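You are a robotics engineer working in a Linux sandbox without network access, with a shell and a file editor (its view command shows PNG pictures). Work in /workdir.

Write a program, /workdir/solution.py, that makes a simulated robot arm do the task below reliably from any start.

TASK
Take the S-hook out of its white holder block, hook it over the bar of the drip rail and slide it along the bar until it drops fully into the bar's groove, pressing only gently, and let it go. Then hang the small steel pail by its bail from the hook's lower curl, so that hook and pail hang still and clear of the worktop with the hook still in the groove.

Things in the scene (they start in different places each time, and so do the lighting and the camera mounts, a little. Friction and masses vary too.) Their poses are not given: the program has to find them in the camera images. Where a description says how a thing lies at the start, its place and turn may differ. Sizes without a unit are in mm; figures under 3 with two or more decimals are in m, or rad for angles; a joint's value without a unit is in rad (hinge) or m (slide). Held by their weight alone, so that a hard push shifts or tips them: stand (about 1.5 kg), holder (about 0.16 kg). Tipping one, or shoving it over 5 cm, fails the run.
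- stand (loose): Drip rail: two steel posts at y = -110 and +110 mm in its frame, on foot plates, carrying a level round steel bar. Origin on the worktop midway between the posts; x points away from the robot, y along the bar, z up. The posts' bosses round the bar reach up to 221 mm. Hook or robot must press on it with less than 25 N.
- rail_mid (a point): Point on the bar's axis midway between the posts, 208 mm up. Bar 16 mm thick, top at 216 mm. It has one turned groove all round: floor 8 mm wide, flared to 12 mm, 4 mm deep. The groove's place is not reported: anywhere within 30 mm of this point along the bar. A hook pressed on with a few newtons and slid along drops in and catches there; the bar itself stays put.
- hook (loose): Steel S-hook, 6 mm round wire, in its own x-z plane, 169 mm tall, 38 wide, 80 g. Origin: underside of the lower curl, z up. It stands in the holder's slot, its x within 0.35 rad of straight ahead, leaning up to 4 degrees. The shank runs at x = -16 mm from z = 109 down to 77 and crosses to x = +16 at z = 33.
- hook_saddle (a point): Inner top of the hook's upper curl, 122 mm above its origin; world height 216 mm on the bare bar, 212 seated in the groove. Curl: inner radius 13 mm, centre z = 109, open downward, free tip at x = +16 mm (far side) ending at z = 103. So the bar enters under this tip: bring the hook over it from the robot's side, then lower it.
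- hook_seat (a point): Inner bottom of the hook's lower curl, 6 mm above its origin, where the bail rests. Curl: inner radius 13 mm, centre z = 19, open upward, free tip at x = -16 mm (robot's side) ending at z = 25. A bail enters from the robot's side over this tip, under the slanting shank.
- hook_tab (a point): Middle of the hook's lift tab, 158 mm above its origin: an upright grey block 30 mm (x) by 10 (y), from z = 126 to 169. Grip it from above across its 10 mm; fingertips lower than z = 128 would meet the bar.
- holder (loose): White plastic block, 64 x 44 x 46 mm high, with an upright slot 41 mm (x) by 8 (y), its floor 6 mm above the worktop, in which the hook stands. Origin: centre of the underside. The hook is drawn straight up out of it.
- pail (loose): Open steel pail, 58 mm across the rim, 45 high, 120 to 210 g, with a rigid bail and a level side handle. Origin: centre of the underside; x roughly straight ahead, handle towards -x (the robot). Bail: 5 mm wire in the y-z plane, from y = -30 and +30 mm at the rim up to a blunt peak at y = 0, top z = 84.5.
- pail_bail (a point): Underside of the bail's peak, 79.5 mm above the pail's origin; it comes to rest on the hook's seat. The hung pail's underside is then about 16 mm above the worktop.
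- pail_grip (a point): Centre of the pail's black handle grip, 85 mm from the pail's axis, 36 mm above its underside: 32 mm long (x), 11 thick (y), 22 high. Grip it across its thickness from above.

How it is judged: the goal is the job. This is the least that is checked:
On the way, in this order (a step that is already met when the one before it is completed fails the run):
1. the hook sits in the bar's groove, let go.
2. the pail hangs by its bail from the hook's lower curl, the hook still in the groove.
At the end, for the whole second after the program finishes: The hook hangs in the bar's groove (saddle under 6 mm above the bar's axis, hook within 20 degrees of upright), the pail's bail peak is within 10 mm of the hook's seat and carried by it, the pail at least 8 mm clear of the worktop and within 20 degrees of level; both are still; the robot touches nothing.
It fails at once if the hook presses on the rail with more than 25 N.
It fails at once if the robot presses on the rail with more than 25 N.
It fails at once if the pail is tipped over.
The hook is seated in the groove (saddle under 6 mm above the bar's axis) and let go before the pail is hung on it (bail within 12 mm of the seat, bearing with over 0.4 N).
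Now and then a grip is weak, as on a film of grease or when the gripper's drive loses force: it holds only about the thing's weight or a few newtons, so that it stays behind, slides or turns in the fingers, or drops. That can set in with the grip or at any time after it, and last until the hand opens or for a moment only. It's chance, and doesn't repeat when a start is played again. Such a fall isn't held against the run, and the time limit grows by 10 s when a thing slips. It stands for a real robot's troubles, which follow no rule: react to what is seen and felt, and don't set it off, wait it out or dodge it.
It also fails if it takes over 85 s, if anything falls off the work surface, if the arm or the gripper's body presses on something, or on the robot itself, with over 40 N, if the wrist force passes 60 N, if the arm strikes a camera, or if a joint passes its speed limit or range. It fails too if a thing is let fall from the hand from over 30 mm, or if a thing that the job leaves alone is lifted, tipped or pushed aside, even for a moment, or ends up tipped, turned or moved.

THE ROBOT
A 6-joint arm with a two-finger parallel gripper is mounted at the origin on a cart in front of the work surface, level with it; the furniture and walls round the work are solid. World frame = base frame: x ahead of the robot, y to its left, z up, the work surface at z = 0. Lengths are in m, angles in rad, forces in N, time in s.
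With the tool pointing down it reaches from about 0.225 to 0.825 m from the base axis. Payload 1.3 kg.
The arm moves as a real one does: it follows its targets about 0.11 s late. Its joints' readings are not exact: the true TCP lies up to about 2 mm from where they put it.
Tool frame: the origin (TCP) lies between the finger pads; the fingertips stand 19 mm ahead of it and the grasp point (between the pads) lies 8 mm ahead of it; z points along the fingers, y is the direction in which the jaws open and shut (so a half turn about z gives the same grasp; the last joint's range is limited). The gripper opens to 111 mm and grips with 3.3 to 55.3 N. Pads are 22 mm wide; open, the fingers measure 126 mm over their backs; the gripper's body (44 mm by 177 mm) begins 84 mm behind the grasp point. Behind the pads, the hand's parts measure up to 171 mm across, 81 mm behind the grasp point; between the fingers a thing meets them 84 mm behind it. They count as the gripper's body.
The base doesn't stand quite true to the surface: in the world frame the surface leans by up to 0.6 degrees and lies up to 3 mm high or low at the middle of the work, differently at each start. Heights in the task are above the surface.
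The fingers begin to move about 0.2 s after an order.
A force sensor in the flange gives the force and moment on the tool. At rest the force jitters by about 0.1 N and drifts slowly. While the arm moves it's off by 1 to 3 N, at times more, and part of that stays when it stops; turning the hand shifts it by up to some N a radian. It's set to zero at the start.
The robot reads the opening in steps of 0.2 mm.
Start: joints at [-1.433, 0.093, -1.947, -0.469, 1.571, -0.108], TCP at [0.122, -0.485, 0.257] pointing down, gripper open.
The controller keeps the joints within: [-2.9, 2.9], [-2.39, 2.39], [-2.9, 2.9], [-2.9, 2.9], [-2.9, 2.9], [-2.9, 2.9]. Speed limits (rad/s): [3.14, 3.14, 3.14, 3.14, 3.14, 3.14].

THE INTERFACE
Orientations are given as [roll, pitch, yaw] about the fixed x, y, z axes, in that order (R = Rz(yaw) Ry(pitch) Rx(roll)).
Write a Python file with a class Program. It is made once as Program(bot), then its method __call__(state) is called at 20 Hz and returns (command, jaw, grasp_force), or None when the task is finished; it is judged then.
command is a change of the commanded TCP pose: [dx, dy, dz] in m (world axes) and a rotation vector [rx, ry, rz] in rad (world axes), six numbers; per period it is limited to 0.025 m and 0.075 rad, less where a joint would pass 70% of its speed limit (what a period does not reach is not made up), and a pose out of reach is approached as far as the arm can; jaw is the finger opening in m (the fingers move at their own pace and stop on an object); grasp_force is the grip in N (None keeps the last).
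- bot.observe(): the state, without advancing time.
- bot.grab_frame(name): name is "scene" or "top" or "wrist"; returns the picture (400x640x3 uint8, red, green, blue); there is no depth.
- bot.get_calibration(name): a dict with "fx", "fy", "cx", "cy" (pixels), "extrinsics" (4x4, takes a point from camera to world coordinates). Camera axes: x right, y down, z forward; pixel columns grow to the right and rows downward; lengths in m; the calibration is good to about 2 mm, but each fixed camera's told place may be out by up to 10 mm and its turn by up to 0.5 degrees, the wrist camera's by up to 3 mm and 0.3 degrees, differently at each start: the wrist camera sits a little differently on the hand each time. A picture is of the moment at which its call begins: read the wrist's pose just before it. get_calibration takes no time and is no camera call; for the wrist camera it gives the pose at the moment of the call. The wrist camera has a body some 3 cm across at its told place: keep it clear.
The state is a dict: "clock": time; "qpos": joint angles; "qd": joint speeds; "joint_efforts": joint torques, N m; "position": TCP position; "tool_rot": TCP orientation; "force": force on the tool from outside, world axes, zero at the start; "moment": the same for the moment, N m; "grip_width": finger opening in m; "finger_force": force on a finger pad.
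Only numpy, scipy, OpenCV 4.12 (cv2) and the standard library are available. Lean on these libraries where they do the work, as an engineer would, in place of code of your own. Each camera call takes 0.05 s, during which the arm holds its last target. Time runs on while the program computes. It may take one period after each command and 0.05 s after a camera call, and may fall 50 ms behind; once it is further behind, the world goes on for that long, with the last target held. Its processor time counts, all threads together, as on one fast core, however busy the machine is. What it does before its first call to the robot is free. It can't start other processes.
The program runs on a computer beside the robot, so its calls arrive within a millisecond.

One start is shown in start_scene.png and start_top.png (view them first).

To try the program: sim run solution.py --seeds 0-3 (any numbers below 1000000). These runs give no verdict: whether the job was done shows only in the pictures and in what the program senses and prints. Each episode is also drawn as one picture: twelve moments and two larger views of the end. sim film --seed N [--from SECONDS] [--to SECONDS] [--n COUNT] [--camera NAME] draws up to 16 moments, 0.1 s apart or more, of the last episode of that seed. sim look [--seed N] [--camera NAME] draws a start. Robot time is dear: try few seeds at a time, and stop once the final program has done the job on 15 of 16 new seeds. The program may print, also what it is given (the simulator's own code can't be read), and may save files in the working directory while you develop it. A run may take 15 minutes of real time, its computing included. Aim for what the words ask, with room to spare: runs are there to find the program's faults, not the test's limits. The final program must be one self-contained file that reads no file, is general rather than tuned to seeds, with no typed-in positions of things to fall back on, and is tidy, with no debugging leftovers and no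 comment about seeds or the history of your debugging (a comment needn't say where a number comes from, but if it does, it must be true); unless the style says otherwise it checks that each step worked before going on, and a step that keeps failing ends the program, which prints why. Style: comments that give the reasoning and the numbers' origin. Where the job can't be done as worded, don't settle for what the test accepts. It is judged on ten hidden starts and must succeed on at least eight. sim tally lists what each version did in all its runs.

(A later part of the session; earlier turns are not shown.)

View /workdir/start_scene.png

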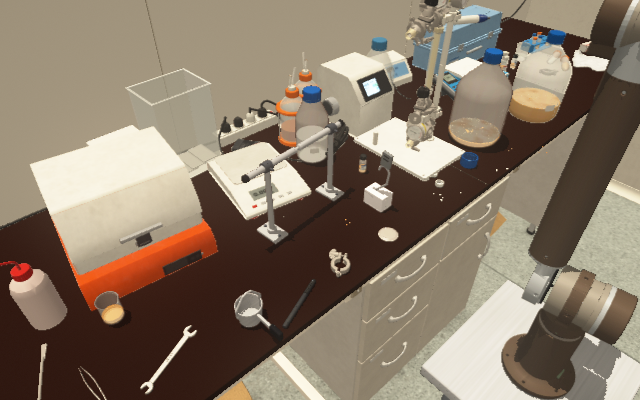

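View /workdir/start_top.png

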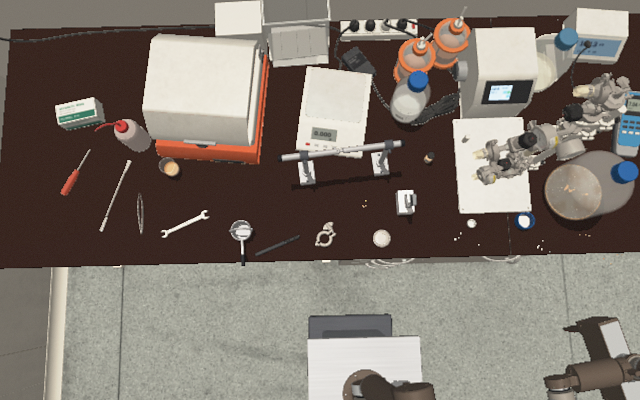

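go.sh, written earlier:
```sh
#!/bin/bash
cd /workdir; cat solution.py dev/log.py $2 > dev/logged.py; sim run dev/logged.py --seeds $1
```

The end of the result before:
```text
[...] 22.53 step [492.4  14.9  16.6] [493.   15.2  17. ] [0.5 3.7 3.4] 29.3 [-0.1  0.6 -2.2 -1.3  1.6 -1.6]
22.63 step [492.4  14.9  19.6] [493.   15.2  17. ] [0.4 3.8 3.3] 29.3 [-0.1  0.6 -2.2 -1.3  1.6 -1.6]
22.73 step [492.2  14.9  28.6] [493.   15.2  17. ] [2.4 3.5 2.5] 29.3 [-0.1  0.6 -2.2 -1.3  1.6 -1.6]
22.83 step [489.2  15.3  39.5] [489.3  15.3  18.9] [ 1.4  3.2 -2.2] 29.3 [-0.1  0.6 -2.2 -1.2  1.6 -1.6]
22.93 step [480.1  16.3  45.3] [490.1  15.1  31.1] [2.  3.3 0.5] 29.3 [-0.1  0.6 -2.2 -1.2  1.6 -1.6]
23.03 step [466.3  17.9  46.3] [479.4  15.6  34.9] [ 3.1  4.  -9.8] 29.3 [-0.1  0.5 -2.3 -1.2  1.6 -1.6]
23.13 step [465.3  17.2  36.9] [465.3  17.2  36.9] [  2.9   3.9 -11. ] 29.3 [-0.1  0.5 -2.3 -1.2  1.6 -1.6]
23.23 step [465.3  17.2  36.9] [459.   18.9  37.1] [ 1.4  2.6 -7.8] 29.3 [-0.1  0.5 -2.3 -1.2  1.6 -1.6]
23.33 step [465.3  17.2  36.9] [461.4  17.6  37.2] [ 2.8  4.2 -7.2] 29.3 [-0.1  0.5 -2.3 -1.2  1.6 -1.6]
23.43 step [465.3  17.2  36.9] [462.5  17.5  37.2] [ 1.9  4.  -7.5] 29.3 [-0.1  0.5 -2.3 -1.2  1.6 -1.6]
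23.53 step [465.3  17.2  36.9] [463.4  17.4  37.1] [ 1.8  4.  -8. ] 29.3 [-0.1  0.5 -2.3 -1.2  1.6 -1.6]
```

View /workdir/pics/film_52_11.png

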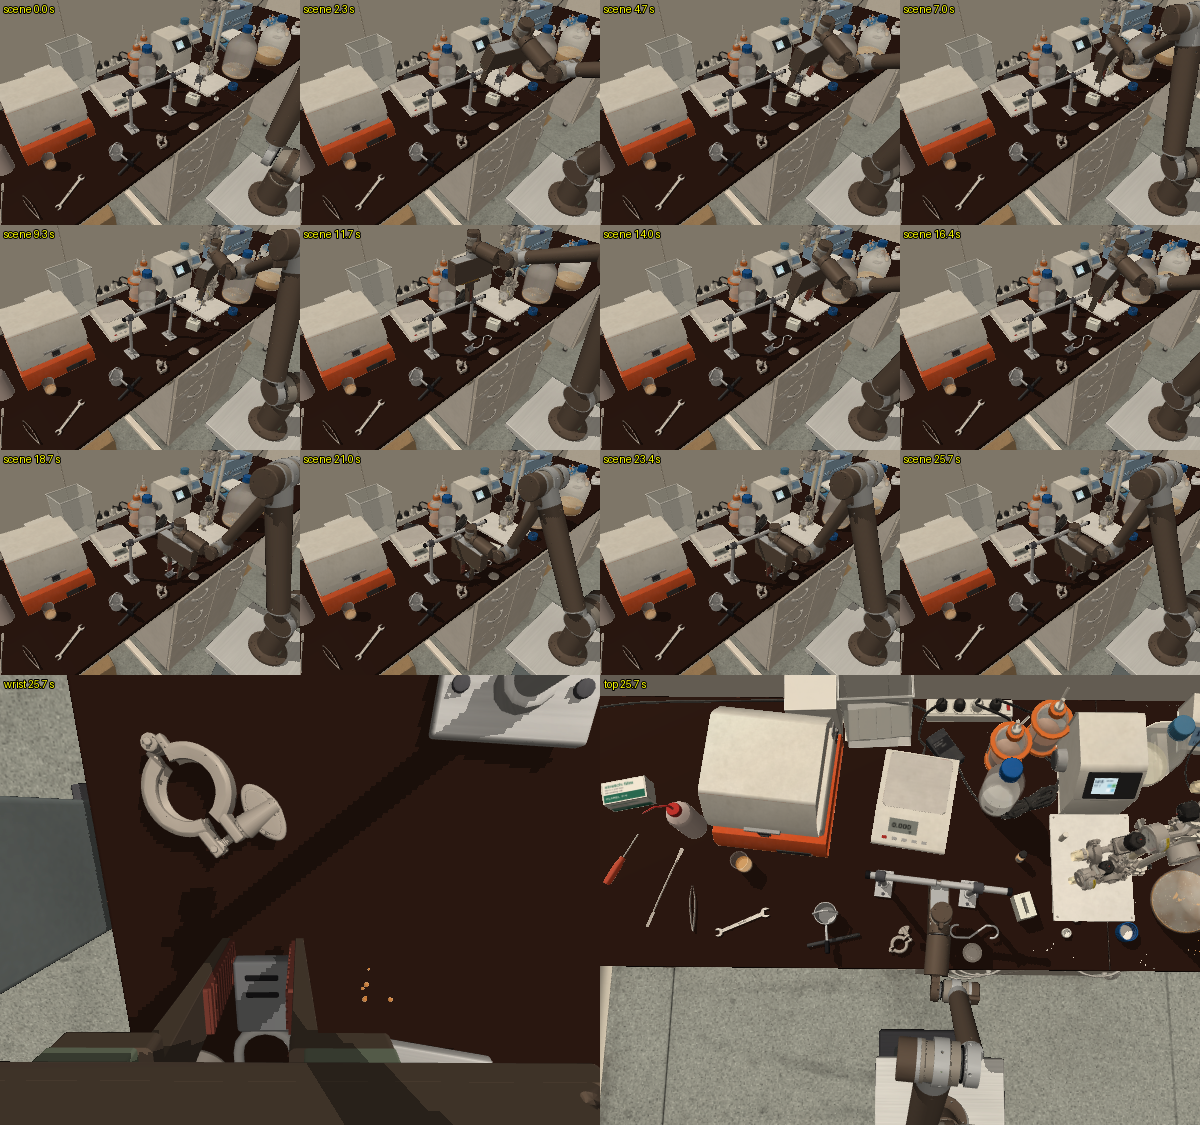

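```bash
cd /workdir; wc -l solution.py; sed -n 1,520p solution.py
```

```bash
cd /workdir; sed -n 520,1100p solution.py; cat dev/t.sh dev/go.sh
```

```text
1054 solution.py
"""Hang the S-hook in the drip rail's groove, then hang the pail on the hook.

Seeing: every thing is a wire-frame model whose outline is matched to the edges in the
pictures. The fixed cameras give a rough place, the wrist camera the exact one. A thing in
the hand and the place it goes to are measured with the same camera, so the errors of the
camera's mount and of the joint readings largely cancel.

Moving: the job is one generator that yields a command per period. A step that does not
check out raises Fault; the hand is then freed safely and the stage is tried again.

Units are m, rad, N and s, except that the models are written in mm as in the task.
"""
from functools import cached_property

import cv2
import numpy as np
from numpy.linalg import inv, norm
from scipy.spatial.transform import Rotation

MM = 1e-3
DT = 0.05
X, Y, Z = np.eye(3)


class Fault(Exception):
    """A step did not work; the message says what was seen or felt."""


# ------------------------------------------------------------------ poses (4x4 matrices)

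def pose(position=(0, 0, 0), rotvec=(0, 0, 0)):
    T = np.eye(4)
    T[:3, :3] = Rotation.from_rotvec(rotvec).as_matrix()
    T[:3, 3] = position
    return T


def hand_pose(position, yaw=0.0, tilt=0.0):
    """Fingers down, camera on the far side; a positive tilt leans the hand back."""
    return pose(position, yaw * Z) @ pose(rotvec=-tilt * Y) @ pose(rotvec=np.pi * X)


def turned(rotvec, pivot):
    return pose(pivot, rotvec) @ pose(-np.asarray(pivot))


def apply(T, points):
    return np.asarray(points) @ T[:3, :3].T + T[:3, 3]


def rotvec_of(T):
    return Rotation.from_matrix(T[:3, :3]).as_rotvec()


def yaw_of(T):
    return np.arctan2(T[1, 0], T[0, 0])


def lean_of(T):
    return np.arccos(np.clip(T[2, 2], -1, 1))


def unit(v):
    return v / np.maximum(norm(v, axis=-1, keepdims=True), 1e-12)


def span(limit, step):
    """Evenly spaced values from -limit to +limit, zero among them."""
    n = round(limit / step)
    return np.arange(-n, n + 1) * step


def grid(xs, ys, zs):
    return np.stack(np.meshgrid(xs, ys, zs, indexing="ij"), -1).reshape(-1, 3).astype(float)


# ------------------------------------------------------------------ models of the things

class Model:
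    """Sample points along a thing's edges and wires, and the boxes that can hide them."""

    def __init__(self):
        self.samples = np.empty((0, 7))  # point, direction, signed wire radius
        self.solids = []                 # (pose, half sizes)

    def wire(self, corners, radius=0.0, step=3.0):
        """A round wire shows two outlines; with no radius it is one sharp edge."""
        corners = np.array(corners, float)
        rows = []
        for a, b in zip(corners, corners[1:]):
            n = max(1, round(norm(b - a) / step))
            for u in (np.arange(n) + 0.5) / n:
                for side in {radius, -radius}:
                    rows.append([*(a + u * (b - a)) * MM, *unit(b - a), side * MM])
        self.samples = np.vstack([self.samples, rows])
        return self

    def solid(self, centre, size):
        self.solids.append((pose(np.array(centre) * MM), np.array(size) * MM / 2))
        return self

    def box(self, centre, size, step=4.0):
        half = np.array(size) / 2
        for axis in range(3):
            for signs in ((1, 1), (1, -1), (-1, 1), (-1, -1)):
                self.wire([centre + half * np.insert(signs, axis, end) for end in (-1, 1)], step=step)
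        return self.solid(centre, size)

    def solids_at(self, T):
        return [(T @ frame, half) for frame, half in self.solids]

    def contours(self, T, eye):
        """Points and directions of the edges, and of the wires' sides as seen from the eye."""
        points = apply(T, self.samples[:, :3])
        directions = self.samples[:, 3:6] @ T[:3, :3].T
        across = np.cross(directions, unit(points - eye))
        keep = norm(across, axis=1) > 0.2  # a line seen end on has no useful direction
        return (points + self.samples[:, 6:] * unit(across))[keep], directions[keep]

    def outline(self, T, eye, blockers):
        """The contours, less what the thing itself or the blockers hide."""
        points, directions = self.contours(T, eye)
        seen = np.ones(len(points), bool)
        for frame, half in self.solids_at(T) + blockers:
            # Slab test of the line of sight; the box is shrunk so as not to hide its own edges.
            start = (points - frame[:3, 3]) @ frame[:3, :3]
            ray = (eye - points) @ frame[:3, :3] + 1e-12
            a, b = (0.2 * MM - half - start) / ray, (half - 0.2 * MM - start) / ray
            seen &= np.minimum(a, b).max(1).clip(min=0) >= np.maximum(a, b).min(1).clip(max=1)
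        return points[seen], directions[seen]


def arc(centre, u, v, radius, degrees, pieces):
    angles = np.radians(np.linspace(0, degrees, pieces + 1))[:, None]
    return list(centre + radius * (np.cos(angles) * u + np.sin(angles) * v))


def stand_model():
    """Sizes from the task; the foot plates and the posts' thickness from wrist pictures."""
    model = Model().wire([(0, -95, 208), (0, 95, 208)], 8, step=5).solid((0, 0, 208), (11, 260, 11))
    for y in (-110, 110):
        model.box((0, y, 3), (70, 44, 6), step=7)
        model.wire([(0, y, 25), (0, y, 190)], 7, step=12).solid((0, y, 100), (10, 10, 190))
        model.wire([(0, y - 9, 208), (0, y + 9, 208)], 13, step=5).solid((0, y, 208), (18, 22, 18))
    return model


class HookModel(Model):
    """Sizes from the task. The hook is mostly seen edge on, when only the round ends and bends
    of its wire tell its x and z; so its outline is that of a string of balls."""

    RADIUS = 3 * MM

    def __init__(self):
        super().__init__()
        line = [(16, 0, 103), *arc((0, 0, 109), X, Z, 16, 180, 10), (-16, 0, 77),
                (16, 0, 33), *arc((0, 0, 19), X, Z, 16, -180, 10), (-16, 0, 25)]
        self.wire(line, self.RADIUS / MM)
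        self.corners = np.array(line) * MM
        self.balls = np.vstack([self.corners, self.samples[::2, :3]])
        self.box((0, 0, 146.2), (29, 9.5, 42.5), step=3)  # as the tab looks with its rounded edges

    def contours(self, T, eye):
        points, directions = super().contours(T, eye)
        corners = apply(T, self.corners)
        sight = unit(corners - eye)
        u = unit(np.cross(sight, T[:3, 1]))
        v = np.cross(sight, u)
        angles = np.arange(12)[:, None, None] * np.pi / 6
        rims = (corners + self.RADIUS * (np.cos(angles) * u + np.sin(angles) * v)).reshape(-1, 3)
        points = np.vstack([points, rims])
        directions = np.vstack([directions, (np.cos(angles) * v - np.sin(angles) * u).reshape(-1, 3)])
        # A point is on the outline if its line of sight cuts no ball.
        balls = apply(T, self.balls) - eye
        miss = (balls ** 2).sum(1) - (unit(points - eye) @ balls.T) ** 2
        keep = miss.min(1) > (0.96 * self.RADIUS) ** 2
        return points[keep], directions[keep]


def pail_model():
    """Sizes from the task; the rim's bead, the bail's bends, the rod and the rounded grip's
    visible size were fitted to wrist pictures."""
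    model = Model().wire(arc((0, 0, 44.3), X, Y, 27.5, 360, 40), 1.4, step=5)
    for side in (-1, 1):
        model.wire([(0, side * y, z) for y, z in ((30, 46), (27, 54.5), (9, 79.5), (0, 82))], 2.5)
    return model.box((-50, 0, 36), (40, 6, 9)).box((-85, 0, 36), (32, 9.5, 21))


STAND, HOOK, PAIL = stand_model(), HookModel(), pail_model()
HOLDER = Model().box((0, 0, 23), (64, 44, 46))

# Points of the task, each in its own thing's frame.
BAR = 0.208 * Z
SADDLE, SEAT, CURL, TAB = 0.122 * Z, 0.006 * Z, 0.019 * Z, 0.155 * Z
BAIL, HANDLE = 0.0795 * Z, np.array([-0.085, 0, 0.036])
ON_BAR, IN_GROOVE = 0.008, 0.004  # the saddle's height over the bar's axis


# ------------------------------------------------------------------ seeing

EDGE = 3.0  # a slope of this many grey levels per pixel counts as half an edge
BINS = 12   # edge directions told apart in the coarse searches
REACHES = (4, 3, 2, 2, 1.5, 1.5)  # pixels within which edges are sought, round by round


def edge_strength(across, total):
    """0..1 from the squared slopes: high for a clear edge that runs the expected way."""
    return across * across / ((total + 1e-6) * (total + EDGE ** 2))


class View:
    """One picture with its camera, the hand's pose, and the boxes that hide things in it."""

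    def __init__(self, image, calibration, tcp, blockers):
        camera = np.array(calibration["extrinsics"])
        self.axes, self.eye = camera[:3, :3], camera[:3, 3]
        self.focal = np.array([calibration["fx"], calibration["fy"]])
        self.centre = np.array([calibration["cx"], calibration["cy"]])
        self.tcp, self.blockers = tcp, blockers
        # The brown worktop has about as much red as green and blue together, so this mix
        # blanks it and the shadows on it, while grey, white and black things stand out.
        self.grey = cv2.GaussianBlur(np.float32(image) @ np.float32([-0.5, 0.5, 0.5]), (0, 0), 0.7)
        self.slope = cv2.merge([cv2.Sobel(self.grey, -1, dx, 1 - dx, scale=1 / 8) for dx in (1, 0)])

    def project(self, points):
        local = (points - self.eye) @ self.axes
        return self.centre + self.focal * local[..., :2] / np.maximum(local[..., 2:], MM)

    @staticmethod
    def sample(image, pixels):
        return cv2.remap(image, np.float32(pixels), None, cv2.INTER_CUBIC)

    def outline(self, model, T):
        """World points, pixels and pixel normals of the visible outline."""
        points, directions = model.outline(T, self.eye, self.blockers)
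        pixels = self.project(points)
        along = unit(self.project(points + MM * directions) - pixels)
        keep = ((pixels > 3) & (pixels < np.array(self.grey.shape[::-1]) - 4)).all(1)
        return points[keep], pixels[keep], along[keep, ::-1] * (1, -1)

    @cached_property
    def strengths(self):
        """Edge strength by direction, row and column, flattened."""
        angles = np.arange(BINS) * np.pi / BINS
        slope = self.slope.reshape(-1, 2).T
        across = np.float32([np.cos(angles), np.sin(angles)]).T @ slope
        return edge_strength(across ** 2, slope[0] ** 2 + slope[1] ** 2).ravel()

    def scores(self, model, T, shifts):
        """Mean edge strength under some 50 outline points, for many shifts of the pose."""
        points, _, normals = self.outline(model, T)
        if len(points) < 10:
            return np.zeros(len(shifts))
        some = slice(None, None, len(points) // 50 | 1)  # odd, to take both sides of a wire
        local = np.float32((points[some] - self.eye) @ self.axes)
        bins = np.rint(np.arctan2(normals[some, 1], normals[some, 0]) / np.pi * BINS).astype(np.int32) % BINS
        (fx, fy), (cx, cy) = np.float32(self.focal), np.float32(self.centre + 0.5)
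        height, width = self.grey.shape
        scores = []
        for moved in np.array_split(np.float32(shifts @ self.axes), len(shifts) // 1000 + 1):  # cache-sized lots
            x, y, depth = (a[:, None] + b for a, b in zip(local.T, moved.T.copy()))
            column = np.clip(fx * x / depth + cx, 0, width - 1).astype(np.int32)
            row = np.clip(fy * y / depth + cy, 0, height - 1).astype(np.int32)
            scores.append(self.strengths.take((bins[:, None] * height + row) * width + column).mean(0))
        return np.concatenate(scores)

    def nearest_edges(self, pixels, normals, reach):
        """Distance in pixels along each normal to the best edge within reach, and its strength."""
        offsets = span(reach + 1, 0.5)
        slope = self.sample(self.slope, pixels[:, None] + offsets[:, None] * normals[:, None])
        across = np.abs((slope * normals[:, None]).sum(-1))
        before, here, after = across[:, :-2], across[:, 1:-1], across[:, 2:]
        strength = ((here >= before) & (here > after)) * edge_strength(here ** 2, (slope ** 2).sum(-1)[:, 1:-1])
        vertex = np.clip(0.25 * (after - before) / np.maximum(2 * here - before - after, 1e-6), -0.25, 0.25)
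        best = np.arange(len(pixels)), np.argmax(strength * np.exp(-(offsets[1:-1] / reach) ** 2), 1)
        return (offsets[1:-1] + vertex)[best], strength[best]


def match(model, views, T):
    """The share of the visible outline that lies on edges, to about a pixel."""
    hits = [np.zeros(0)]
    for view in views:
        _, pixels, normals = view.outline(model, T)
        if len(pixels):
            gap, strength = view.nearest_edges(pixels, normals, 1.5)
            hits.append(strength * np.exp(-0.5 * gap ** 2))
    hits = np.concatenate(hits)
    return hits.sum() / max(len(hits), 30)


def refine(model, views, T, prior, sigma, pivot=(0, 0, 0), reaches=REACHES):
    """Pull the outline on to the nearest edges by reweighted least squares.

    sigma holds the prior's uncertainty: three shifts of the pivot and three turns about it.
    Returns the pose and its match.
    """
    centre, stiffness = pose(pivot), np.diag(1 / np.square(sigma))
    for reach in reaches:
        frame, rows = T @ centre, []
        for view in views:
            points, pixels, normals = view.outline(model, T)
            if len(points):
                axes = frame[:3, :3].T[:, None]
                motions = np.concatenate([axes + 0 * points, np.cross(axes, points - frame[:3, 3])])
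                rates = ((view.project(points + 1e-5 * motions) - pixels) * normals).sum(-1) / 1e-5
                rows.append(np.vstack([rates, *view.nearest_edges(pixels, normals, reach)]))
        if not rows:
            break
        rows = np.hstack(rows)
        rates, gap, strength = rows[:6], rows[6], rows[7]
        away = inv(prior @ centre) @ frame
        pull = stiffness @ np.r_[away[:3, 3], rotvec_of(away)]
        step = np.zeros(6)
        for _ in range(4):
            # Cauchy weights; neighbouring points err together, so each counts as good to 1.5 px.
            weighted = rates * strength / (1 + ((gap - step @ rates) / (0.4 * reach)) ** 2) / 1.5 ** 2
            step = np.linalg.solve(stiffness + weighted @ rates.T, weighted @ gap - pull)
        T = frame @ pose(step[:3], step[3:]) @ inv(centre)
    return T, match(model, views, T)


def fit(model, views, prior, sigma, shifts=((0, 0, 0),), turns=((0, 0, 0),), pivot=(0, 0, 0), reaches=REACHES):
    """Try the shifts and turns (in the prior's frame), then refine the best two."""
    shifts = np.asarray(shifts) @ prior[:3, :3].T
    starts = []
    for turn in turns:
        T = prior @ turned(turn, pivot)
        scores = sum(view.scores(model, T, shifts) for view in views)
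        starts.append((scores.max(), pose(shifts[scores.argmax()]) @ T))
    starts.sort(key=lambda start: -start[0])
    found = [refine(model, views, T, prior, sigma, pivot, reaches) for _, T in starts[:2]]
    return max(found, key=lambda entry: entry[1])


def fit_standing(model, views, rough, reach=0.03, turn=0.12, height=0.002):
    """A thing on the worktop, which may lean by 0.6 degrees and whose height is known this well."""
    return fit(model, views, rough, (0.03, 0.03, height, 0.006, 0.006, 0.2),
               grid(span(reach, 1.5 * MM), span(reach, 1.5 * MM), [0]), grid([0], [0], span(turn, 0.04)))


def locate(model, top, scene, yaw_step):
    """Where the fixed cameras see a standing thing, to some 20 mm.

    The top picture is searched over the strip of worktop in reach; the scene picture then
    tells the thing from clutter that looks like it from above.
    """
    tile = grid(span(0.06, 0.004), span(0.06, 0.004), [0])
    places = []
    for middle in grid(np.arange(0.42, 0.7, 0.12), np.arange(-0.28, 0.5, 0.12), [0]):
        for yaw in span(0.42, yaw_step):
            scores = top.scores(model, pose(middle, yaw * Z), tile)
            places.append((scores.max(), middle + tile[scores.argmax()], yaw))
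    near = grid(span(0.036, 0.003), span(0.036, 0.003), [0])  # both cameras' errors together
    found = []
    for _, place, yaw in sorted(places, key=lambda entry: -entry[0]):
        if len(found) < 5 and all(norm(place - T[:3, 3]) > 0.03 for _, T in found):
            T = pose(place, yaw * Z)
            T, from_above = refine(model, [top], T, T, (0.01, 0.01, 1e-4, 1e-4, 1e-4, 0.1), reaches=(2, 1.5))
            found.append((from_above + scene.scores(model, T, near).max(), T))
    return max(found, key=lambda entry: entry[0])[1]


def find_fallen_hook(view, holder):
    """A hook that has rolled over in its slot until it hangs on the holder's rim, or lies flat."""
    in_slot = holder @ pose(0.006 * Z)
    found = [fit(HOOK, [view], in_slot @ turned(way * 1.6 * Y, CURL), (0.005, 0.002, 0.01, 0.05, 0.3, 0.05),
                 grid(span(0.012, MM) - way * 0.01, span(0.003, MM), span(0.006, MM)),
                 grid([0], span(0.4, 0.025), span(0.04, 0.04)), CURL) for way in (-1, 1)]
    if max(quality for _, quality in found) < 0.5:
        middle = 0.085 * Z
        for face in (-1, 1):
            # Within 0.3 m of the camera's foot to either side; the tab keeps the hook 4 mm up.
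            lying = pose((view.eye[0] + 0.08, view.eye[1], holder[2, 3] + 0.004), face * np.pi / 2 * X) @ pose(-middle)
            shifts = grid(span(0.13, 0.0035), [0], span(0.3, 0.0035))
            rough, _ = fit(HOOK, [view], lying, (1, 0.002, 1, 0.03, 10, 0.03), shifts, span(np.pi, 0.06)[:, None] * Y, middle)
            found.append(refine(HOOK, [view], rough, rough, (0.005, 0.002, 0.005, 0.03, 0.1, 0.05), middle))
    return max(found, key=lambda entry: entry[1])


def find_groove(view, stand):
    """The groove's y in the stand's frame, from the shading along the bar's crest.

    The groove's flanks are dark lines 5 mm to either side of its middle, and the bar's
    black end caps begin 152.3 mm to either side (measured in wrist pictures).
    """
    along = span(0.2, 0.25 * MM)
    facing = unit((apply(inv(stand), view.eye) - BAR) * (1, 0, 1))
    across = np.cross(Y, facing) * span(2 * MM, MM)[:, None, None]
    crest = view.project(apply(stand, BAR + 0.008 * facing + along[:, None] * Y + across))
    shade = np.log(view.sample(view.grey, crest).mean(0).clip(min=0) + 10)
    places = span(0.035, 0.25 * MM)

    def darker(dark, light):
        return sum(np.interp(places + side * light, along, shade) - np.interp(places + side * dark, along, shade)
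                   for side in (-1, 1))

    evidence = darker(0.005, 0.008) + darker(0.1533, 0.1513)
    if evidence.max() < 0.6:
        raise Fault("the groove cannot be made out on the bar")
    return places[evidence.argmax()]


# ------------------------------------------------------------------ moving

FIRM = 50.0  # N of grip: steel on steel levers hard on the pads, and nothing here is fragile
OPEN = 0.04  # 15 mm of room to either side of the tab or the handle


class Arm:
    """Motions as generators. goal is the TCP pose last commanded."""

    def __init__(self, bot):
        self.bot = bot
        self.state = bot.observe()
        self.goal = self.tcp
        self.jaw, self.grip = 0.11, FIRM

    @property
    def tcp(self):
        return pose(self.state["position"], Rotation.from_euler("xyz", self.state["tool_rot"]).as_rotvec())

    @property
    def force(self):
        return np.array(self.state["force"])

    @property
    def holding(self):
        """Tab and handle are 10 and 11 mm thick; a tab that lies flat is taken across its 30."""
        return self.jaw == 0 and 0.007 < self.state["grip_width"] < 0.034

    def look(self, camera="wrist"):
        self.state = self.bot.observe()
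        calibration = self.bot.get_calibration(camera)
        # Fingers and body hide things; the boxes stop short of the pads, so a held thing's edges show.
        tcp, finger = self.tcp, self.state["grip_width"] / 2 + 0.007
        hand = [(tcp @ pose((0, y, -0.03)), np.array([0.011, 0.0055, 0.05])) for y in (-finger, finger)]
        hand.append((tcp @ pose((0, 0, -0.108)), np.array([0.024, 0.09, 0.032])))
        return View(self.bot.grab_frame(camera), calibration, tcp, hand)

    def command(self, start, end):
        return np.r_[end[:3, 3] - start[:3, 3], rotvec_of(end @ inv(start))], self.jaw, self.grip

    def step(self, goal):
        start, self.goal = self.goal, goal
        yield self.command(start, goal)

    def wait(self, seconds):
        for _ in range(round(seconds / DT)):
            yield from self.step(self.goal)

    def path(self, waypoints, speed, period=DT):
        """One pose per period along the waypoints; ends and corners are smoothed over 0.4 s."""
        origin = self.goal
        knots = np.array([np.r_[T[:3, 3], rotvec_of(T @ inv(origin))] for T in (origin, *waypoints)])
        legs = np.diff(knots, axis=0)
        durations = np.maximum(norm(legs[:, :3], axis=1) / speed, norm(legs[:, 3:], axis=1) / min(0.9, 6 * speed))
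        times = np.r_[0, np.cumsum(durations + 1e-6)]
        window = np.hanning(round(0.4 / period) + 2)[1:-1]
        clock = np.arange(2 - len(window), np.ceil(times[-1] / period) + len(window)) * period
        points = [np.convolve(np.interp(clock, times, knot), window / window.sum(), "valid") for knot in knots.T]
        turn_only = pose(-origin[:3, 3]) @ origin
        return [pose(point[:3], point[3:]) @ turn_only for point in np.transpose(points)]

    def move(self, *waypoints, speed=0.35, limit=14.0, watch=None):
        """Follow the waypoints, stopping if the force changes by more than the limit.

        The default limit lies above the sensor's error in a fast move with a turn of the hand.
        watch() is called at every step and takes a picture, which makes a step last two periods.
        """
        zero = self.force
        for T in self.path(waypoints, speed, 2 * DT if watch else DT):
            yield from self.step(T)
            if norm(self.force - zero) > limit:
                yield from self.step(self.tcp)
                raise Fault(f"met {norm(self.force - zero):.0f} N on the way")
            if watch:
                watch()

    def rest(self):
        yield from self.wait(0.15)
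        for _ in range(12):
            if np.abs(self.state["qd"]).max() < 0.015:
                break
            yield from self.wait(DT)

    def settle(self, tolerance=1.0 * MM):
        """Come to rest, and make up for what the arm has fallen short of the goal."""
        yield from self.rest()
        for _ in range(10):
            if norm(self.tcp[:3, 3] - self.goal[:3, 3]) < tolerance:
                return
            yield from self.wait(DT)
        yield self.command(self.tcp, self.goal)
        yield from self.rest()

    def mean_force(self):
        """The sensor's zero wanders with every move, so it is taken anew before each touch."""
        total = np.zeros(3)
        for _ in range(4):
            yield from self.wait(DT)
            total += self.force
        return total / 4

    def lower_until_touch(self, depth, speed, push):
        """Go down by at most depth; returns whether the push was felt."""
        zero = yield from self.mean_force()
        felt = 0
        for _ in range(int(depth / speed / DT)):
            yield from self.step(pose(-speed * DT * Z) @ self.goal)
            felt = felt + 1 if (self.force - zero)[2] > push else 0
            if felt == 2:
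                return True
        yield from self.rest()
        return (self.force - zero)[2] > push

    def close(self, what):
        self.jaw, self.grip = 0.0, FIRM
        for _ in range(24):
            yield from self.wait(DT)
            if self.holding and self.state["finger_force"] > 0.5 * FIRM:
```

```text
            if self.holding and self.state["finger_force"] > 0.5 * FIRM:
                return (yield from self.wait(0.1))
        raise Fault(f"no firm grip on the {what} ({self.state['grip_width'] / MM:.0f} mm, "
                    f"{self.state['finger_force']:.0f} N)")

    def open(self):
        self.jaw, self.grip = max(OPEN, self.state["grip_width"] + 0.025), FIRM
        for _ in range(24):
            yield from self.wait(DT)
            if self.state["grip_width"] > 0.9 * self.jaw:
                break


# ------------------------------------------------------------------ the job

# The hand in the hook's frame: the fingertips reach z = 138, 10 mm short of meeting the bar.
HOOK_GRIP = hand_pose(0.157 * Z)
# An upright hand on the handle would put its camera, 75 mm ahead and 146 mm above the TCP, into
# the bar. Leaning back by 25 degrees keeps it clear; much more would fold the elbow to its limit.
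TILT = 0.44
PAIL_GRIP = hand_pose(HANDLE, tilt=TILT) @ pose(-0.008 * Z)

LANE = -0.068   # things travel along the rail this far in front of it, clear of posts and feet
CARRY = 0.024   # the pail's height on the way: over the flat clutter, yet with little room to fall
FOUND = 0.38    # least match to count as seen: right fits score 0.5 to 0.85, wrong ones about 0.2
HELD = 0.28     # the same for a thing in the hand, whose shadow dulls the edges
TRIES = 4


class Program:
    def __init__(self, bot):
        self.arm = Arm(bot)
        self.steps = self.run()
        self.stand = self.holder = self.hook = self.pail = None  # latest poses in the world
        self.groove_y = None     # the groove's place in the stand's frame
        self.hook_in = "holder"  # (or fallen), then "hand", then "bar"
        self.pinched = False     # the hook was picked up by a corner after a fall
        self.in_hand = None      # the held thing's pose in the tool frame, as the moves assume it
        self.seen_in_hand = None  # the pail's, as last seen

    def __call__(self, state):
        self.arm.state = state
        return next(self.steps, None)

    def run(self):
        try:
            yield from self.survey()
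            yield from self.attempt("seat the hook", self.seat_hook, self.hook_seated, self.free_hook)
            yield from self.attempt("hang the pail", self.hang_pail, self.pail_hangs, self.free_pail)
            if not self.hook_seated():
                raise Fault("the hook has left the groove under the pail")
            yield from self.wait_until_still()
            print("Done: the hook hangs in the groove and carries the pail.")
        except Fault as fault:
            print(f"Stopped: {fault}.")

    def attempt(self, name, stage, done, recover):
        for _ in range(TRIES):
            try:
                yield from stage()
                if not done():
                    raise Fault("it was let go but does not hang where it should")
            except Fault as fault:
                print(f"At {self.arm.state['clock']:.1f} s, trying to {name}: {fault}.")
                yield from recover()
            if done():  # a thing that slipped may still have dropped into place
                return
        raise Fault(f"could not {name} in {TRIES} tries")

    # -------------------------------------------------------------- the rail

    def survey(self):
        arm = self.arm
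        top, scene = arm.look("top"), arm.look("scene")
        stand = locate(STAND, top, scene, 0.06)
        holder, pail = locate(HOLDER, top, scene, 0.21), locate(PAIL, top, scene, 0.105)
        # Swing round near the base, away from the tall apparatus on the bench, to where the whole bar shows.
        via = hand_pose((0.3, -0.25, 0.3), yaw_of(arm.goal) / 2, 0.2)
        yield from arm.move(via, stand @ hand_pose((-0.13, 0, 0.29), tilt=0.4), speed=0.4)
        yield from arm.settle(2 * MM)
        view = arm.look()
        self.stand, quality = fit_standing(STAND, [view], stand, turn=0.04, height=0.005)
        if quality < FOUND:
            raise Fault("the rail is not to be seen")
        self.groove_y = find_groove(view, self.stand)
        self.holder, self.pail = self.on_worktop(holder), self.on_worktop(pail)

    def measure_rail(self, view):
        """Fit the stand anew, so that it shares this view's errors with whatever else is in it.

        The posts' spacing gives the distance from one picture.
        """
        stand, quality = refine(STAND, [view], self.stand, self.stand, (0.005, 0.005, 0.005, 0.002, 0.002, 0.02),
                                BAR / 2, (6, 4, 3, 2, 2, 1.5))
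        if quality < FOUND:
            raise Fault("the rail is not where it was")
        if self.hook_in == "bar":
            self.hook = stand @ inv(self.stand) @ self.hook
        self.stand = stand

    @property
    def groove(self):
        """A frame on the bar's axis in the groove's middle, with the stand's axes."""
        return self.stand @ pose(BAR + self.groove_y * Y)

    def on_worktop(self, thing):
        """The same place and heading, standing on the plane that the stand's feet show."""
        local = inv(self.stand) @ thing
        return self.stand @ pose(local[:3, 3] * (1, 1, 0), yaw_of(local) * Z)

    def side_of(self, thing):
        """+1 if the thing is to the left of the groove, -1 if to the right."""
        return 1.0 if apply(inv(self.groove), thing[:3, 3])[1] > 0 else -1.0

    def hook_at(self, x, y, z):
        """The upright hook's pose with its saddle at this point of the groove's frame."""
        return self.groove @ pose((x, y, z) - SADDLE)

    def saddle_of(self, hook):
        return apply(inv(self.groove) @ hook, SADDLE)

    def inspect_rail(self, side, *via):
        """Go to where the whole rail shows, a little from the side, and see how the hook hangs."""
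        arm = self.arm
        yield from arm.move(*via, self.groove @ hand_pose((-0.13, 0.1 * side, 0.08), tilt=TILT), speed=0.25)
        yield from arm.rest()
        view = arm.look()
        self.measure_rail(view)
        view.blockers += STAND.solids_at(self.stand)
        expected = self.hook_at(0, self.saddle_of(self.hook)[1], IN_GROOVE)
        hook, quality = fit(HOOK, [view], expected, (0.002, 0.01, 0.0007, 0.1, 0.2, 0.15),
                            grid(span(0.003, MM), span(0.024, MM), [0, ON_BAR - IN_GROOVE]),
                            grid(span(0.1, 0.05), span(0.2, 0.04), [0]), SADDLE)
        if quality < FOUND:
            raise Fault("the hook does not hang on the bar")
        self.hook = hook
        return view

    # -------------------------------------------------------------- the hook

    def seat_hook(self):
        arm = self.arm
        if self.hook_in == "holder":
            view = yield from self.find_hook()
            self.pinched = lean_of(self.hook) > 0.5
            if self.pinched:
                yield from self.pick_up_fallen_hook(view)
            else:
                yield from self.grasp_hook([view])
                yield from self.draw_hook()
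        if self.hook_in == "hand":
            yield from self.hook_over_bar()
            if self.pinched:  # too slight a hold to press with: leave it on the bar and grip anew
                yield from arm.lower_until_touch(0.007, 0.006, 1.0)
                yield from self.let_go_of_hook()
        if not arm.holding:
            yield from self.grasp_hook([])
        yield from self.slide_into_groove()
        yield from self.let_go_of_hook()

    def hook_seated(self):
        """The wire has 2 mm of play on the groove's floor and cannot rest on its steep flanks."""
        return self.hook_in == "bar" and abs(self.saddle_of(self.hook)[1]) < 0.0035

    def find_hook(self):
        """Look from the rail's side, from where the hook's lean shows."""
        arm = self.arm
        arm.jaw = 0.11  # the fingers out of the picture's middle
        offset = (-0.11, 0.02 - 0.13 * self.side_of(self.holder), 0.28)
        yield from arm.move(hand_pose(self.holder[:3, 3] + offset, tilt=0.26))
        yield from arm.rest()
        view = arm.look()
        holder, quality = fit_standing(HOLDER, [view], self.on_worktop(self.holder), turn=0.16, height=0.001)
        if quality < FOUND:
            raise Fault("the holder is not to be seen")
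        self.holder = holder
        view.blockers += HOLDER.solids_at(holder)
        # The slot holds the round lower curl, on which the hook rolls by a few degrees.
        hook, quality = fit(HOOK, [view], holder @ pose(0.006 * Z), (0.002, 0.001, 0.001, 0.1, 0.15, 0.03),
                            turns=grid(span(0.075, 0.025), span(0.2, 0.025), [0]), pivot=CURL)
        if quality < FOUND:
            hook, quality = find_fallen_hook(view, holder)
        if quality < FOUND:
            raise Fault("the hook is neither in its holder nor to be seen on the worktop")
        self.hook = hook
        return view

    def pick_up_fallen_hook(self, view):
        """Pinch the tab's end, lift, and ease the grip so that the hook's weight swings it upright."""
        arm = self.arm
        flat = abs(self.hook[2, 1]) > 0.7
        pinch = np.array([0 if flat else 0.011 * np.sign(self.hook[2, 0]), 0, 0.163])  # the uppermost 8 mm

        def hand_for(hook):
            # The pads cover only the tab's last 12 mm: a small patch resists the swing least.
            outward, point = unit(hook[:3, 2] * (1, 1, 0)), apply(hook, pinch)
            ahead = outward * np.sign(outward @ point)  # of the two headings, the one the wrist reaches
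            return hand_pose(point + 0.005 * outward + 0.015 * Z, np.arctan2(ahead[1], ahead[0]))

        def in_front(hand, height):
            # Turned across the rail, the gripper's body reaches 89 mm towards it.
            x = apply(inv(self.stand), hand[:3, 3])[0]
            return pose(min(-0.13 - x, 0) * self.stand[:3, 0] + (height - hand[2, 3]) * Z) @ hand

        hand = hand_for(self.hook)
        posts = apply(inv(hand) @ self.stand, [(0, -0.11, 0), (0, 0.11, 0)])
        x, y, _ = apply(inv(self.stand), hand[:3, 3])
        if (np.abs(posts[:, :2]) < (0.034, 0.1)).all(1).any() or (x > -0.04 and abs(y) < 0.24):
            raise Fault("the fallen hook lies too close to the rail for the hand")
        arm.jaw = 0.05 if flat else 0.03
        yield from arm.move(in_front(hand, 0.28), in_front(hand, hand[2, 3] + 0.025), pose(0.025 * Z) @ hand, speed=0.25)
        yield from arm.settle(2 * MM)
        self.hook, _ = fit(HOOK, [view, self.look_at_hook()], self.hook, (0.005, 0.004, 0.005, 0.03, 0.05, 0.03),
                           grid(span(0.008, MM), span(0.004, MM), span(0.005, MM)), pivot=TAB)
        yield from arm.move(pose(0.003 * Z) @ hand_for(self.hook), speed=0.06, limit=8)
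        yield from arm.settle()
        yield from arm.lower_until_touch(0.004, 0.008, 1.5)
        self.in_hand = inv(arm.tcp) @ self.hook
        yield from arm.close("fallen hook's tab")
        self.hook_in = "hand"
        lifted = pose(0.03 * Z) @ arm.goal
        yield from arm.move(lifted, in_front(lifted, lifted[2, 3]), in_front(lifted, 0.27), speed=0.15)
        for arm.grip in np.geomspace(16, 3.3, 40):  # slowly, so that it sinks rather than swings
            yield from arm.wait(DT)
        yield from arm.wait(0.5)
        arm.grip = FIRM
        yield from arm.wait(0.4)
        # It can only have turned about the jaws' axis; friction stops it short of upright.
        view = arm.look()
        hook = view.tcp @ self.in_hand
        axis = unit(np.cross(Z, hook[2, :3]))  # in the hook's frame
        hook = hook @ turned(axis * lean_of(hook), pinch)
        hook, quality = fit(HOOK, [view], hook, (0.004, 0.004, 0.004, 0.2, 0.2, 0.05),
                            grid(span(0.005, MM), span(0.005, MM), span(0.006, 2 * MM)),
                            span(0.9, 0.02)[:, None] * axis, pinch)
        if not arm.holding or quality < HELD:
            raise Fault("the hook did not swing upright in the fingers")
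        self.in_hand = inv(view.tcp) @ hook
        # Turn towards the rail by way of straight ahead: the last joint cannot pass the back.
        yield from arm.move(hand_pose(arm.goal[:3, 3], (yaw_of(arm.goal) + yaw_of(self.stand @ inv(self.in_hand))) / 2))

    def grasp_hook(self, views):
        """Grip the tab along the hook's own lean, after a second look from just above it."""
        arm = self.arm
        arm.jaw = OPEN
        above = self.hook @ pose(0.04 * Z) @ HOOK_GRIP
        yield from arm.move(pose(0.035 * Z) @ above, above)
        yield from arm.settle(2 * MM)
        self.hook, _ = fit(HOOK, views + [self.look_at_hook()], self.hook, (0.002, 0.003, 0.001, 0.02, 0.02, 0.03),
                           grid(span(0.003, MM), span(0.003, MM), [0]), pivot=TAB)
        yield from arm.move(self.hook @ HOOK_GRIP, speed=0.1, limit=8)
        yield from arm.settle()
        self.in_hand = inv(HOOK_GRIP)
        yield from arm.close("hook's tab")
        # Closing draws the hook sideways by the camera mount's error, but cannot change its height.
        view = self.look_at_hook()
        hook, _ = fit(HOOK, [view], view.tcp @ self.in_hand, (0.002, 0.004, 0.001, 0.005, 0.02, 0.01),
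                      grid(span(0.003, MM / 2), span(0.005, MM / 2), [0]), pivot=TAB)
        self.in_hand = inv(view.tcp) @ hook

    def look_at_hook(self):
        view = self.arm.look()
        view.blockers += HOLDER.solids_at(self.holder) + STAND.solids_at(self.stand)
        return view

    def measure_held_hook(self, view):
        """Update the hook's pose in the hand, and return whether it has slid or turned.

        The camera looks nearly along the hook, so that a few mm of height are noise: a slip
        must show as a move of tab or curl in the picture (4 pixels are about 4 mm).
        """
        if not self.arm.holding:
            raise Fault("the hook has slipped out of the fingers")
        expected = view.tcp @ self.in_hand
        hook, quality = refine(HOOK, [view], expected, expected, (0.001, 0.0005, 0.0015, 0.005, 0.02, 0.01), TAB)
        # If it slips, the pads leave it free only in their own plane.
        loose, loose_quality = fit(HOOK, [view], expected, (0.01, 0.0003, 0.02, 0.003, 0.3, 0.005),
                                   grid(span(0.009, MM), [0], span(0.02, MM) - 0.01), grid([0], span(0.3, 0.03), [0]), TAB)

        def moved(T):
            return norm(view.project(apply(T, [TAB, CURL])) - view.project(apply(expected, [TAB, CURL])), axis=1).max() > 4

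        if moved(loose) and loose_quality > quality + 0.05:
            hook, quality = loose, loose_quality
        if quality < HELD:
            raise Fault("the hook is not to be seen in the hand")
        self.in_hand = inv(view.tcp) @ hook
        return moved(hook)

    def draw_hook(self):
        """Straight up; half way, with the curl still in the slot, see that the hook comes along."""
        arm = self.arm
        grasp = arm.goal
        yield from arm.move(pose(0.022 * Z) @ grasp, speed=0.08, limit=10)
        yield from arm.wait(0.1)
        if self.measure_held_hook(self.look_at_hook()):
            raise Fault("the hook slides in the fingers")
        yield from arm.move(pose(0.058 * Z) @ grasp, speed=0.12, limit=10)  # the slot is 40 mm deep
        self.hook_in = "hand"

    def hook_over_bar(self):
        """Pass the bar under the free tip, 20 mm beside the groove, and lower to just above it."""
        arm = self.arm

        def hand_for(*points):
            return [self.hook_at(*point) @ inv(self.in_hand) for point in points]

        high = 0.037  # the saddle's height at which the bar clears tip and shank by 7 mm each
        beside = 0.02 * self.side_of(self.holder)
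        x, y, _ = self.saddle_of(arm.goal @ self.in_hand)
        if lean_of(self.in_hand @ pose(rotvec=np.pi * X)) > 0.9:
            raise Fault("the hook lies too far across the hand to be hung")
        yield from arm.move(*hand_for((min(x, LANE), y, high), (LANE, beside, high), (-0.05, beside, high)), speed=0.3)
        yield from arm.rest()
        view = arm.look()
        self.measure_rail(view)
        view.blockers += STAND.solids_at(self.stand)
        self.measure_held_hook(view)
        yield from arm.move(*hand_for((-0.04, beside, high), (0, beside, high)), speed=0.08, limit=8)
        self.hook_in, self.hook = "bar", self.hook_at(0, beside, ON_BAR)
        yield from arm.move(*hand_for((0, beside, ON_BAR + 0.005)), speed=0.06, limit=8)
        yield from arm.rest()

    def slide_into_groove(self):
        """Press with about 2 N and slide towards the groove until the hook has dropped 4 mm.

        Sideways the arm is soft, about 0.4 N per mm, so the aim runs ahead of the hook by what
        friction takes. Upwards its big joints stick for several mm, so too hard a push eases
        only slowly and then all at once; the hook is then simply set down again.
        """
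        arm = self.arm
        zero = yield from arm.mean_force()
        aim = self.saddle_of(arm.goal @ self.in_hand)
        hand = inv(self.groove @ pose(aim)) @ arm.goal
        crest, touched = ON_BAR, False
        for _ in range(round(9 / DT)):
            at = self.saddle_of(arm.tcp @ self.in_hand)
            push = (arm.force - zero) @ self.groove[:3, :3]
            if norm(push) > 14:
                raise Fault("the hook binds on the bar")
            if at[2] < crest - 0.008 or not arm.holding:
                raise Fault("the hook gives way in the fingers")
            if push[2] > 1.0:
                touched = True
                if abs(at[1]) > 0.008:  # still on the bare bar: its height as felt
                    crest = at[2]
            drop, over_groove, free = crest - at[2], abs(at[1]) < 0.005, push[2] < 0.5
            if over_groove and drop > 0.003 and push[2] > 1.5:
                return
            way = -np.sign(at[1])
            if over_groove and (drop > 0.0015 or free):
                aim[1] -= np.clip(aim[1], -MM, MM)  # take off the sideways pull
            elif way * aim[1] < 0.006:
                aim[1] += way * (0.01 if touched else 0.004) * DT
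            aim[2] += np.clip(0.0025 * (push[2] - 2.0), -0.005, 0.008) * DT
            aim[2] = min(aim[2], at[2] + (0 if free else 0.01))
            yield from arm.step(self.groove @ pose(aim) @ hand)
        raise Fault("the hook did not drop into the groove")

    def let_go_of_hook(self):
        arm = self.arm
        self.hook = arm.tcp @ self.in_hand
        yield from arm.open()
        # The fingertips must rise over the tab, by 31 mm, before they go sideways.
        yield from self.inspect_rail(self.side_of(self.pail), pose(0.065 * Z) @ arm.goal)

    def free_hook(self):
        """Open the hand only where the hook is supported; with the hook in the air, back off."""
        arm = self.arm
        if self.hook_in == "bar":
            if arm.jaw == 0:
                yield from self.let_go_of_hook()
            else:
                yield from self.inspect_rail(self.side_of(self.pail), pose(0.065 * Z) @ arm.goal)
        elif self.hook_in == "hand" and arm.holding:
            x = self.saddle_of(arm.goal @ self.in_hand)[0]
            yield from arm.move(pose(min(LANE - x, 0) * self.stand[:3, 0]) @ arm.goal, speed=0.1)
        else:
            if arm.holding:
                # Stand it as it stood: from any further back it would roll over.
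                yield from arm.move(pose(MM * Z) @ self.hook @ inv(self.in_hand), speed=0.05)
                yield from arm.lower_until_touch(0.004, 0.008, 1.0)
            self.hook_in = "holder"
            yield from arm.open()
            yield from arm.move(pose((0.29 - arm.goal[2, 3]) * Z) @ arm.goal)

    # -------------------------------------------------------------- the pail

    def hang_pail(self):
        if not self.hook_seated():  # an earlier try knocked it out
            yield from self.attempt("seat the hook", self.seat_hook, self.hook_seated, self.free_hook)
        yield from self.grasp_pail()
        yield from self.carry_pail()
        yield from self.thread_bail()
        yield from self.let_go_of_pail()

    def pail_hangs(self):
        """Only the hook's seat can hold the bail here, 16 mm higher than when the pail stands."""
        off = apply(inv(self.hook_at(0, 0, IN_GROOVE)) @ self.pail, BAIL) - SEAT
        return norm(off[:2]) < 0.014 and abs(off[2]) < 0.008 and lean_of(self.pail) < 0.25

    def grasp_pail(self):
        arm = self.arm
        arm.jaw = OPEN
        rough = self.on_worktop(self.pail)
        yield from arm.move(hand_pose(rough[:3, 3] + (-0.09, -0.05 * self.side_of(rough), 0.15), tilt=TILT))
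        yield from arm.rest()
        views = [arm.look()]
        pail, quality = fit_standing(PAIL, views, rough)
        if quality < FOUND:
            raise Fault("the pail is not to be seen standing")
        yield from arm.move(pail @ pose(0.045 * Z) @ PAIL_GRIP, speed=0.25)
        yield from arm.settle(2 * MM)
        views.append(arm.look())
        self.pail, _ = fit_standing(PAIL, views, pail, reach=0.003, turn=0)
        yield from arm.move(self.pail @ PAIL_GRIP, speed=0.1, limit=8)
        yield from arm.settle()
        self.in_hand = inv(PAIL_GRIP)
        yield from arm.close("pail's handle")
        view = arm.look()  # closing may have shifted it sideways; it still stands on the worktop
        pail, _ = refine(PAIL, [view], self.pail, self.pail, (0.002, 0.003, 0.0005, 0.01, 0.004, 0.03))
        self.in_hand = inv(view.tcp) @ pail

    def watch_pail(self, play=0.003):
        """Take a picture and update the pail's pose in the hand; its weight turns it nose down
        if the grip weakens. Raises if the bail is more than play from where the move planned it."""
        view = self.arm.look()
        pail, quality = fit(PAIL, [view], view.tcp @ self.in_hand, (0.001, 0.001, 0.0005, 0.005, 0.1, 0.01),
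                            turns=grid([0], np.arange(-0.02, 0.11, 0.01), [0]), pivot=HANDLE, reaches=(2, 1.5, 1.5))
        self.seen_in_hand = inv(view.tcp) @ pail
        sag = norm(apply(self.seen_in_hand, BAIL) - apply(self.in_hand, BAIL))
        if not self.arm.holding or quality < HELD or sag > play:
            raise Fault("the pail slips in the fingers")
        return view

    def move_pail(self, *waypoints, speed, play=0.007):
        """Move under watch. A small slip is allowed for in the next move."""
        yield from self.arm.move(*waypoints, speed=speed, limit=8, watch=lambda: self.watch_pail(play))
        if norm(apply(self.seen_in_hand, BAIL) - apply(self.in_hand, BAIL)) > 1.5 * MM:
            self.in_hand = self.seen_in_hand

    def bail_at(self, x, z, nose_down=0.0):
        """The hand's pose that puts the bail's underside at this offset from the hook's lower end."""
        upright = pose(apply(self.hook, CURL) - CURL, yaw_of(self.hook) * Z)
        return upright @ pose((x, 0, z), nose_down * Y) @ pose(-BAIL) @ inv(self.in_hand)

    def carry_pail(self):
        arm = self.arm
        x, y, _ = apply(inv(self.stand), self.pail[:3, 3])
        if x > -0.045 and abs(y - self.groove_y) < 0.06:
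            # Set down under the hook, whose underside is 5 mm over the bail: draw it out low.
            yield from self.move_pail(pose((LANE - x) * self.stand[:3, 0] + 0.003 * Z) @ arm.goal, speed=0.06)
        yield from self.move_pail(pose(CARRY * Z) @ arm.goal, speed=0.08)
        way = [(min(x, LANE), y), (LANE, 0.7 * y + 0.3 * self.groove_y), (LANE, self.groove_y)]
        yield from self.move_pail(*[self.stand @ pose((*point, CARRY)) @ inv(self.in_hand) for point in way], speed=0.16)

    def thread_bail(self):
        """The bail must pass over the tip (top at z = 28) and the far rim under the curl (z = 0).

        Level, the rim is only 34 mm below the bail; 12 degrees nose down make that 39, which
        leaves 5 mm to each. The pass is straight, so that no joint reverses and sticks in it.
        """
        arm = self.arm
        nose_down, height = 0.21, 0.0335
        yield from self.move_pail(self.bail_at(LANE, height, nose_down), speed=0.1)
        yield from arm.rest()
        self.measure_rail(self.watch_pail())
        # From here the curl's tip shows just beyond the bail, and its place is measured once more.
        yield from self.move_pail(self.bail_at(-0.036, height, nose_down), speed=0.05)
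        yield from arm.settle()
        view = self.watch_pail()
        self.measure_rail(view)
        hook, quality = fit(HOOK, [view], self.hook, (0.001, 0.001, 0.0002, 0.02, 0.04, 0.03),
                            turns=grid(span(0.045, 0.015), span(0.06, 0.015), [0]), pivot=SADDLE)
        if quality < FOUND:
            raise Fault("the hook's lower curl is not to be seen")
        self.hook = hook
        yield from self.move_pail(self.bail_at(0, height, nose_down), speed=0.035, play=0.004)
        yield from self.move_pail(self.bail_at(0, SEAT[2] + 0.006), speed=0.04)
        yield from arm.rest()
        if not (yield from arm.lower_until_touch(0.011, 0.008, 0.9)):  # the lightest pail weighs 1.2 N
            raise Fault("the bail found no seat")

    def let_go_of_pail(self):
        """Open, draw back along the fingers, and measure the pail from two places."""
        arm = self.arm
        self.pail = self.on_worktop(arm.tcp @ self.in_hand)
        yield from arm.open()
        yield from arm.move(arm.goal @ pose(-0.07 * Z), speed=0.12)
        yield from arm.rest()
        views = [arm.look(), (yield from self.inspect_rail(self.side_of(self.pail)))]
        pail, quality = fit(PAIL, views, self.pail, (0.02, 0.02, 0.02, 0.1, 0.2, 0.3),
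                            grid(span(0.024, 2 * MM), span(0.016, 2 * MM), np.arange(0, 0.022, 0.003)),
                            grid([0], span(0.08, 0.08), span(0.3, 0.06)), BAIL)
        if quality > FOUND:
            self.pail = pail

    def free_pail(self):
        """Set the pail down level, in the curl or on the worktop, before the hand opens."""
        arm = self.arm
        if arm.jaw > 0:
            return (yield from arm.move(arm.goal @ pose(-0.05 * Z), speed=0.12))
        if arm.holding:
            pail = arm.tcp @ self.in_hand
            x, y, z = apply(inv(self.hook) @ pail, BAIL)
            if x > -0.012 and abs(y) < 0.02 and z > 0.003:
                down = self.bail_at(0, SEAT[2])
            else:
                down = self.on_worktop(pail @ pose(BAIL)) @ inv(self.in_hand)
            # If it has turned and so meets its support early, the lightest grip lets it turn back.
            for arm.grip in (FIRM, 0.0):
                try:
                    yield from arm.move(down, speed=0.05, limit=5)
                    break
                except Fault:
                    yield from arm.rest()
            yield from arm.rest()
        yield from self.let_go_of_pail()

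    def wait_until_still(self):
        """Until the pail has stayed within a quarter pixel (0.3 mm) for 1.5 s, two of its swings."""
        arm = self.arm
        first, since = None, 0.0
        while arm.state["clock"] < 83:
            view = arm.look()
            picture = np.uint8(np.clip(2 * view.grey, 0, 255))
            pixels = np.float32(view.outline(PAIL, self.pail)[1])
            if first is not None:
                moved, _, _ = cv2.calcOpticalFlowPyrLK(first, picture, pixels, None)
            if first is None or np.median(norm(moved - pixels, axis=1)) > 0.25:
                first, since = picture, arm.state["clock"]
            elif arm.state["clock"] > since + 1.5:
                return
            yield from arm.wait(0.1)
        raise Fault("the pail keeps swinging")
t () 
{ 
    ( cat solution.py dev/log.py dev/tam.py;
    echo "CASE=$3" ) > dev/tam_$1.py;
    sim run dev/tam_$1.py --seeds $2 | grep -v "^1 run" | sed "s/^/[$1] /"
}
#!/bin/bash
cd /workdir; cat solution.py dev/log.py $2 > dev/logged.py; sim run dev/logged.py --seeds $1
```

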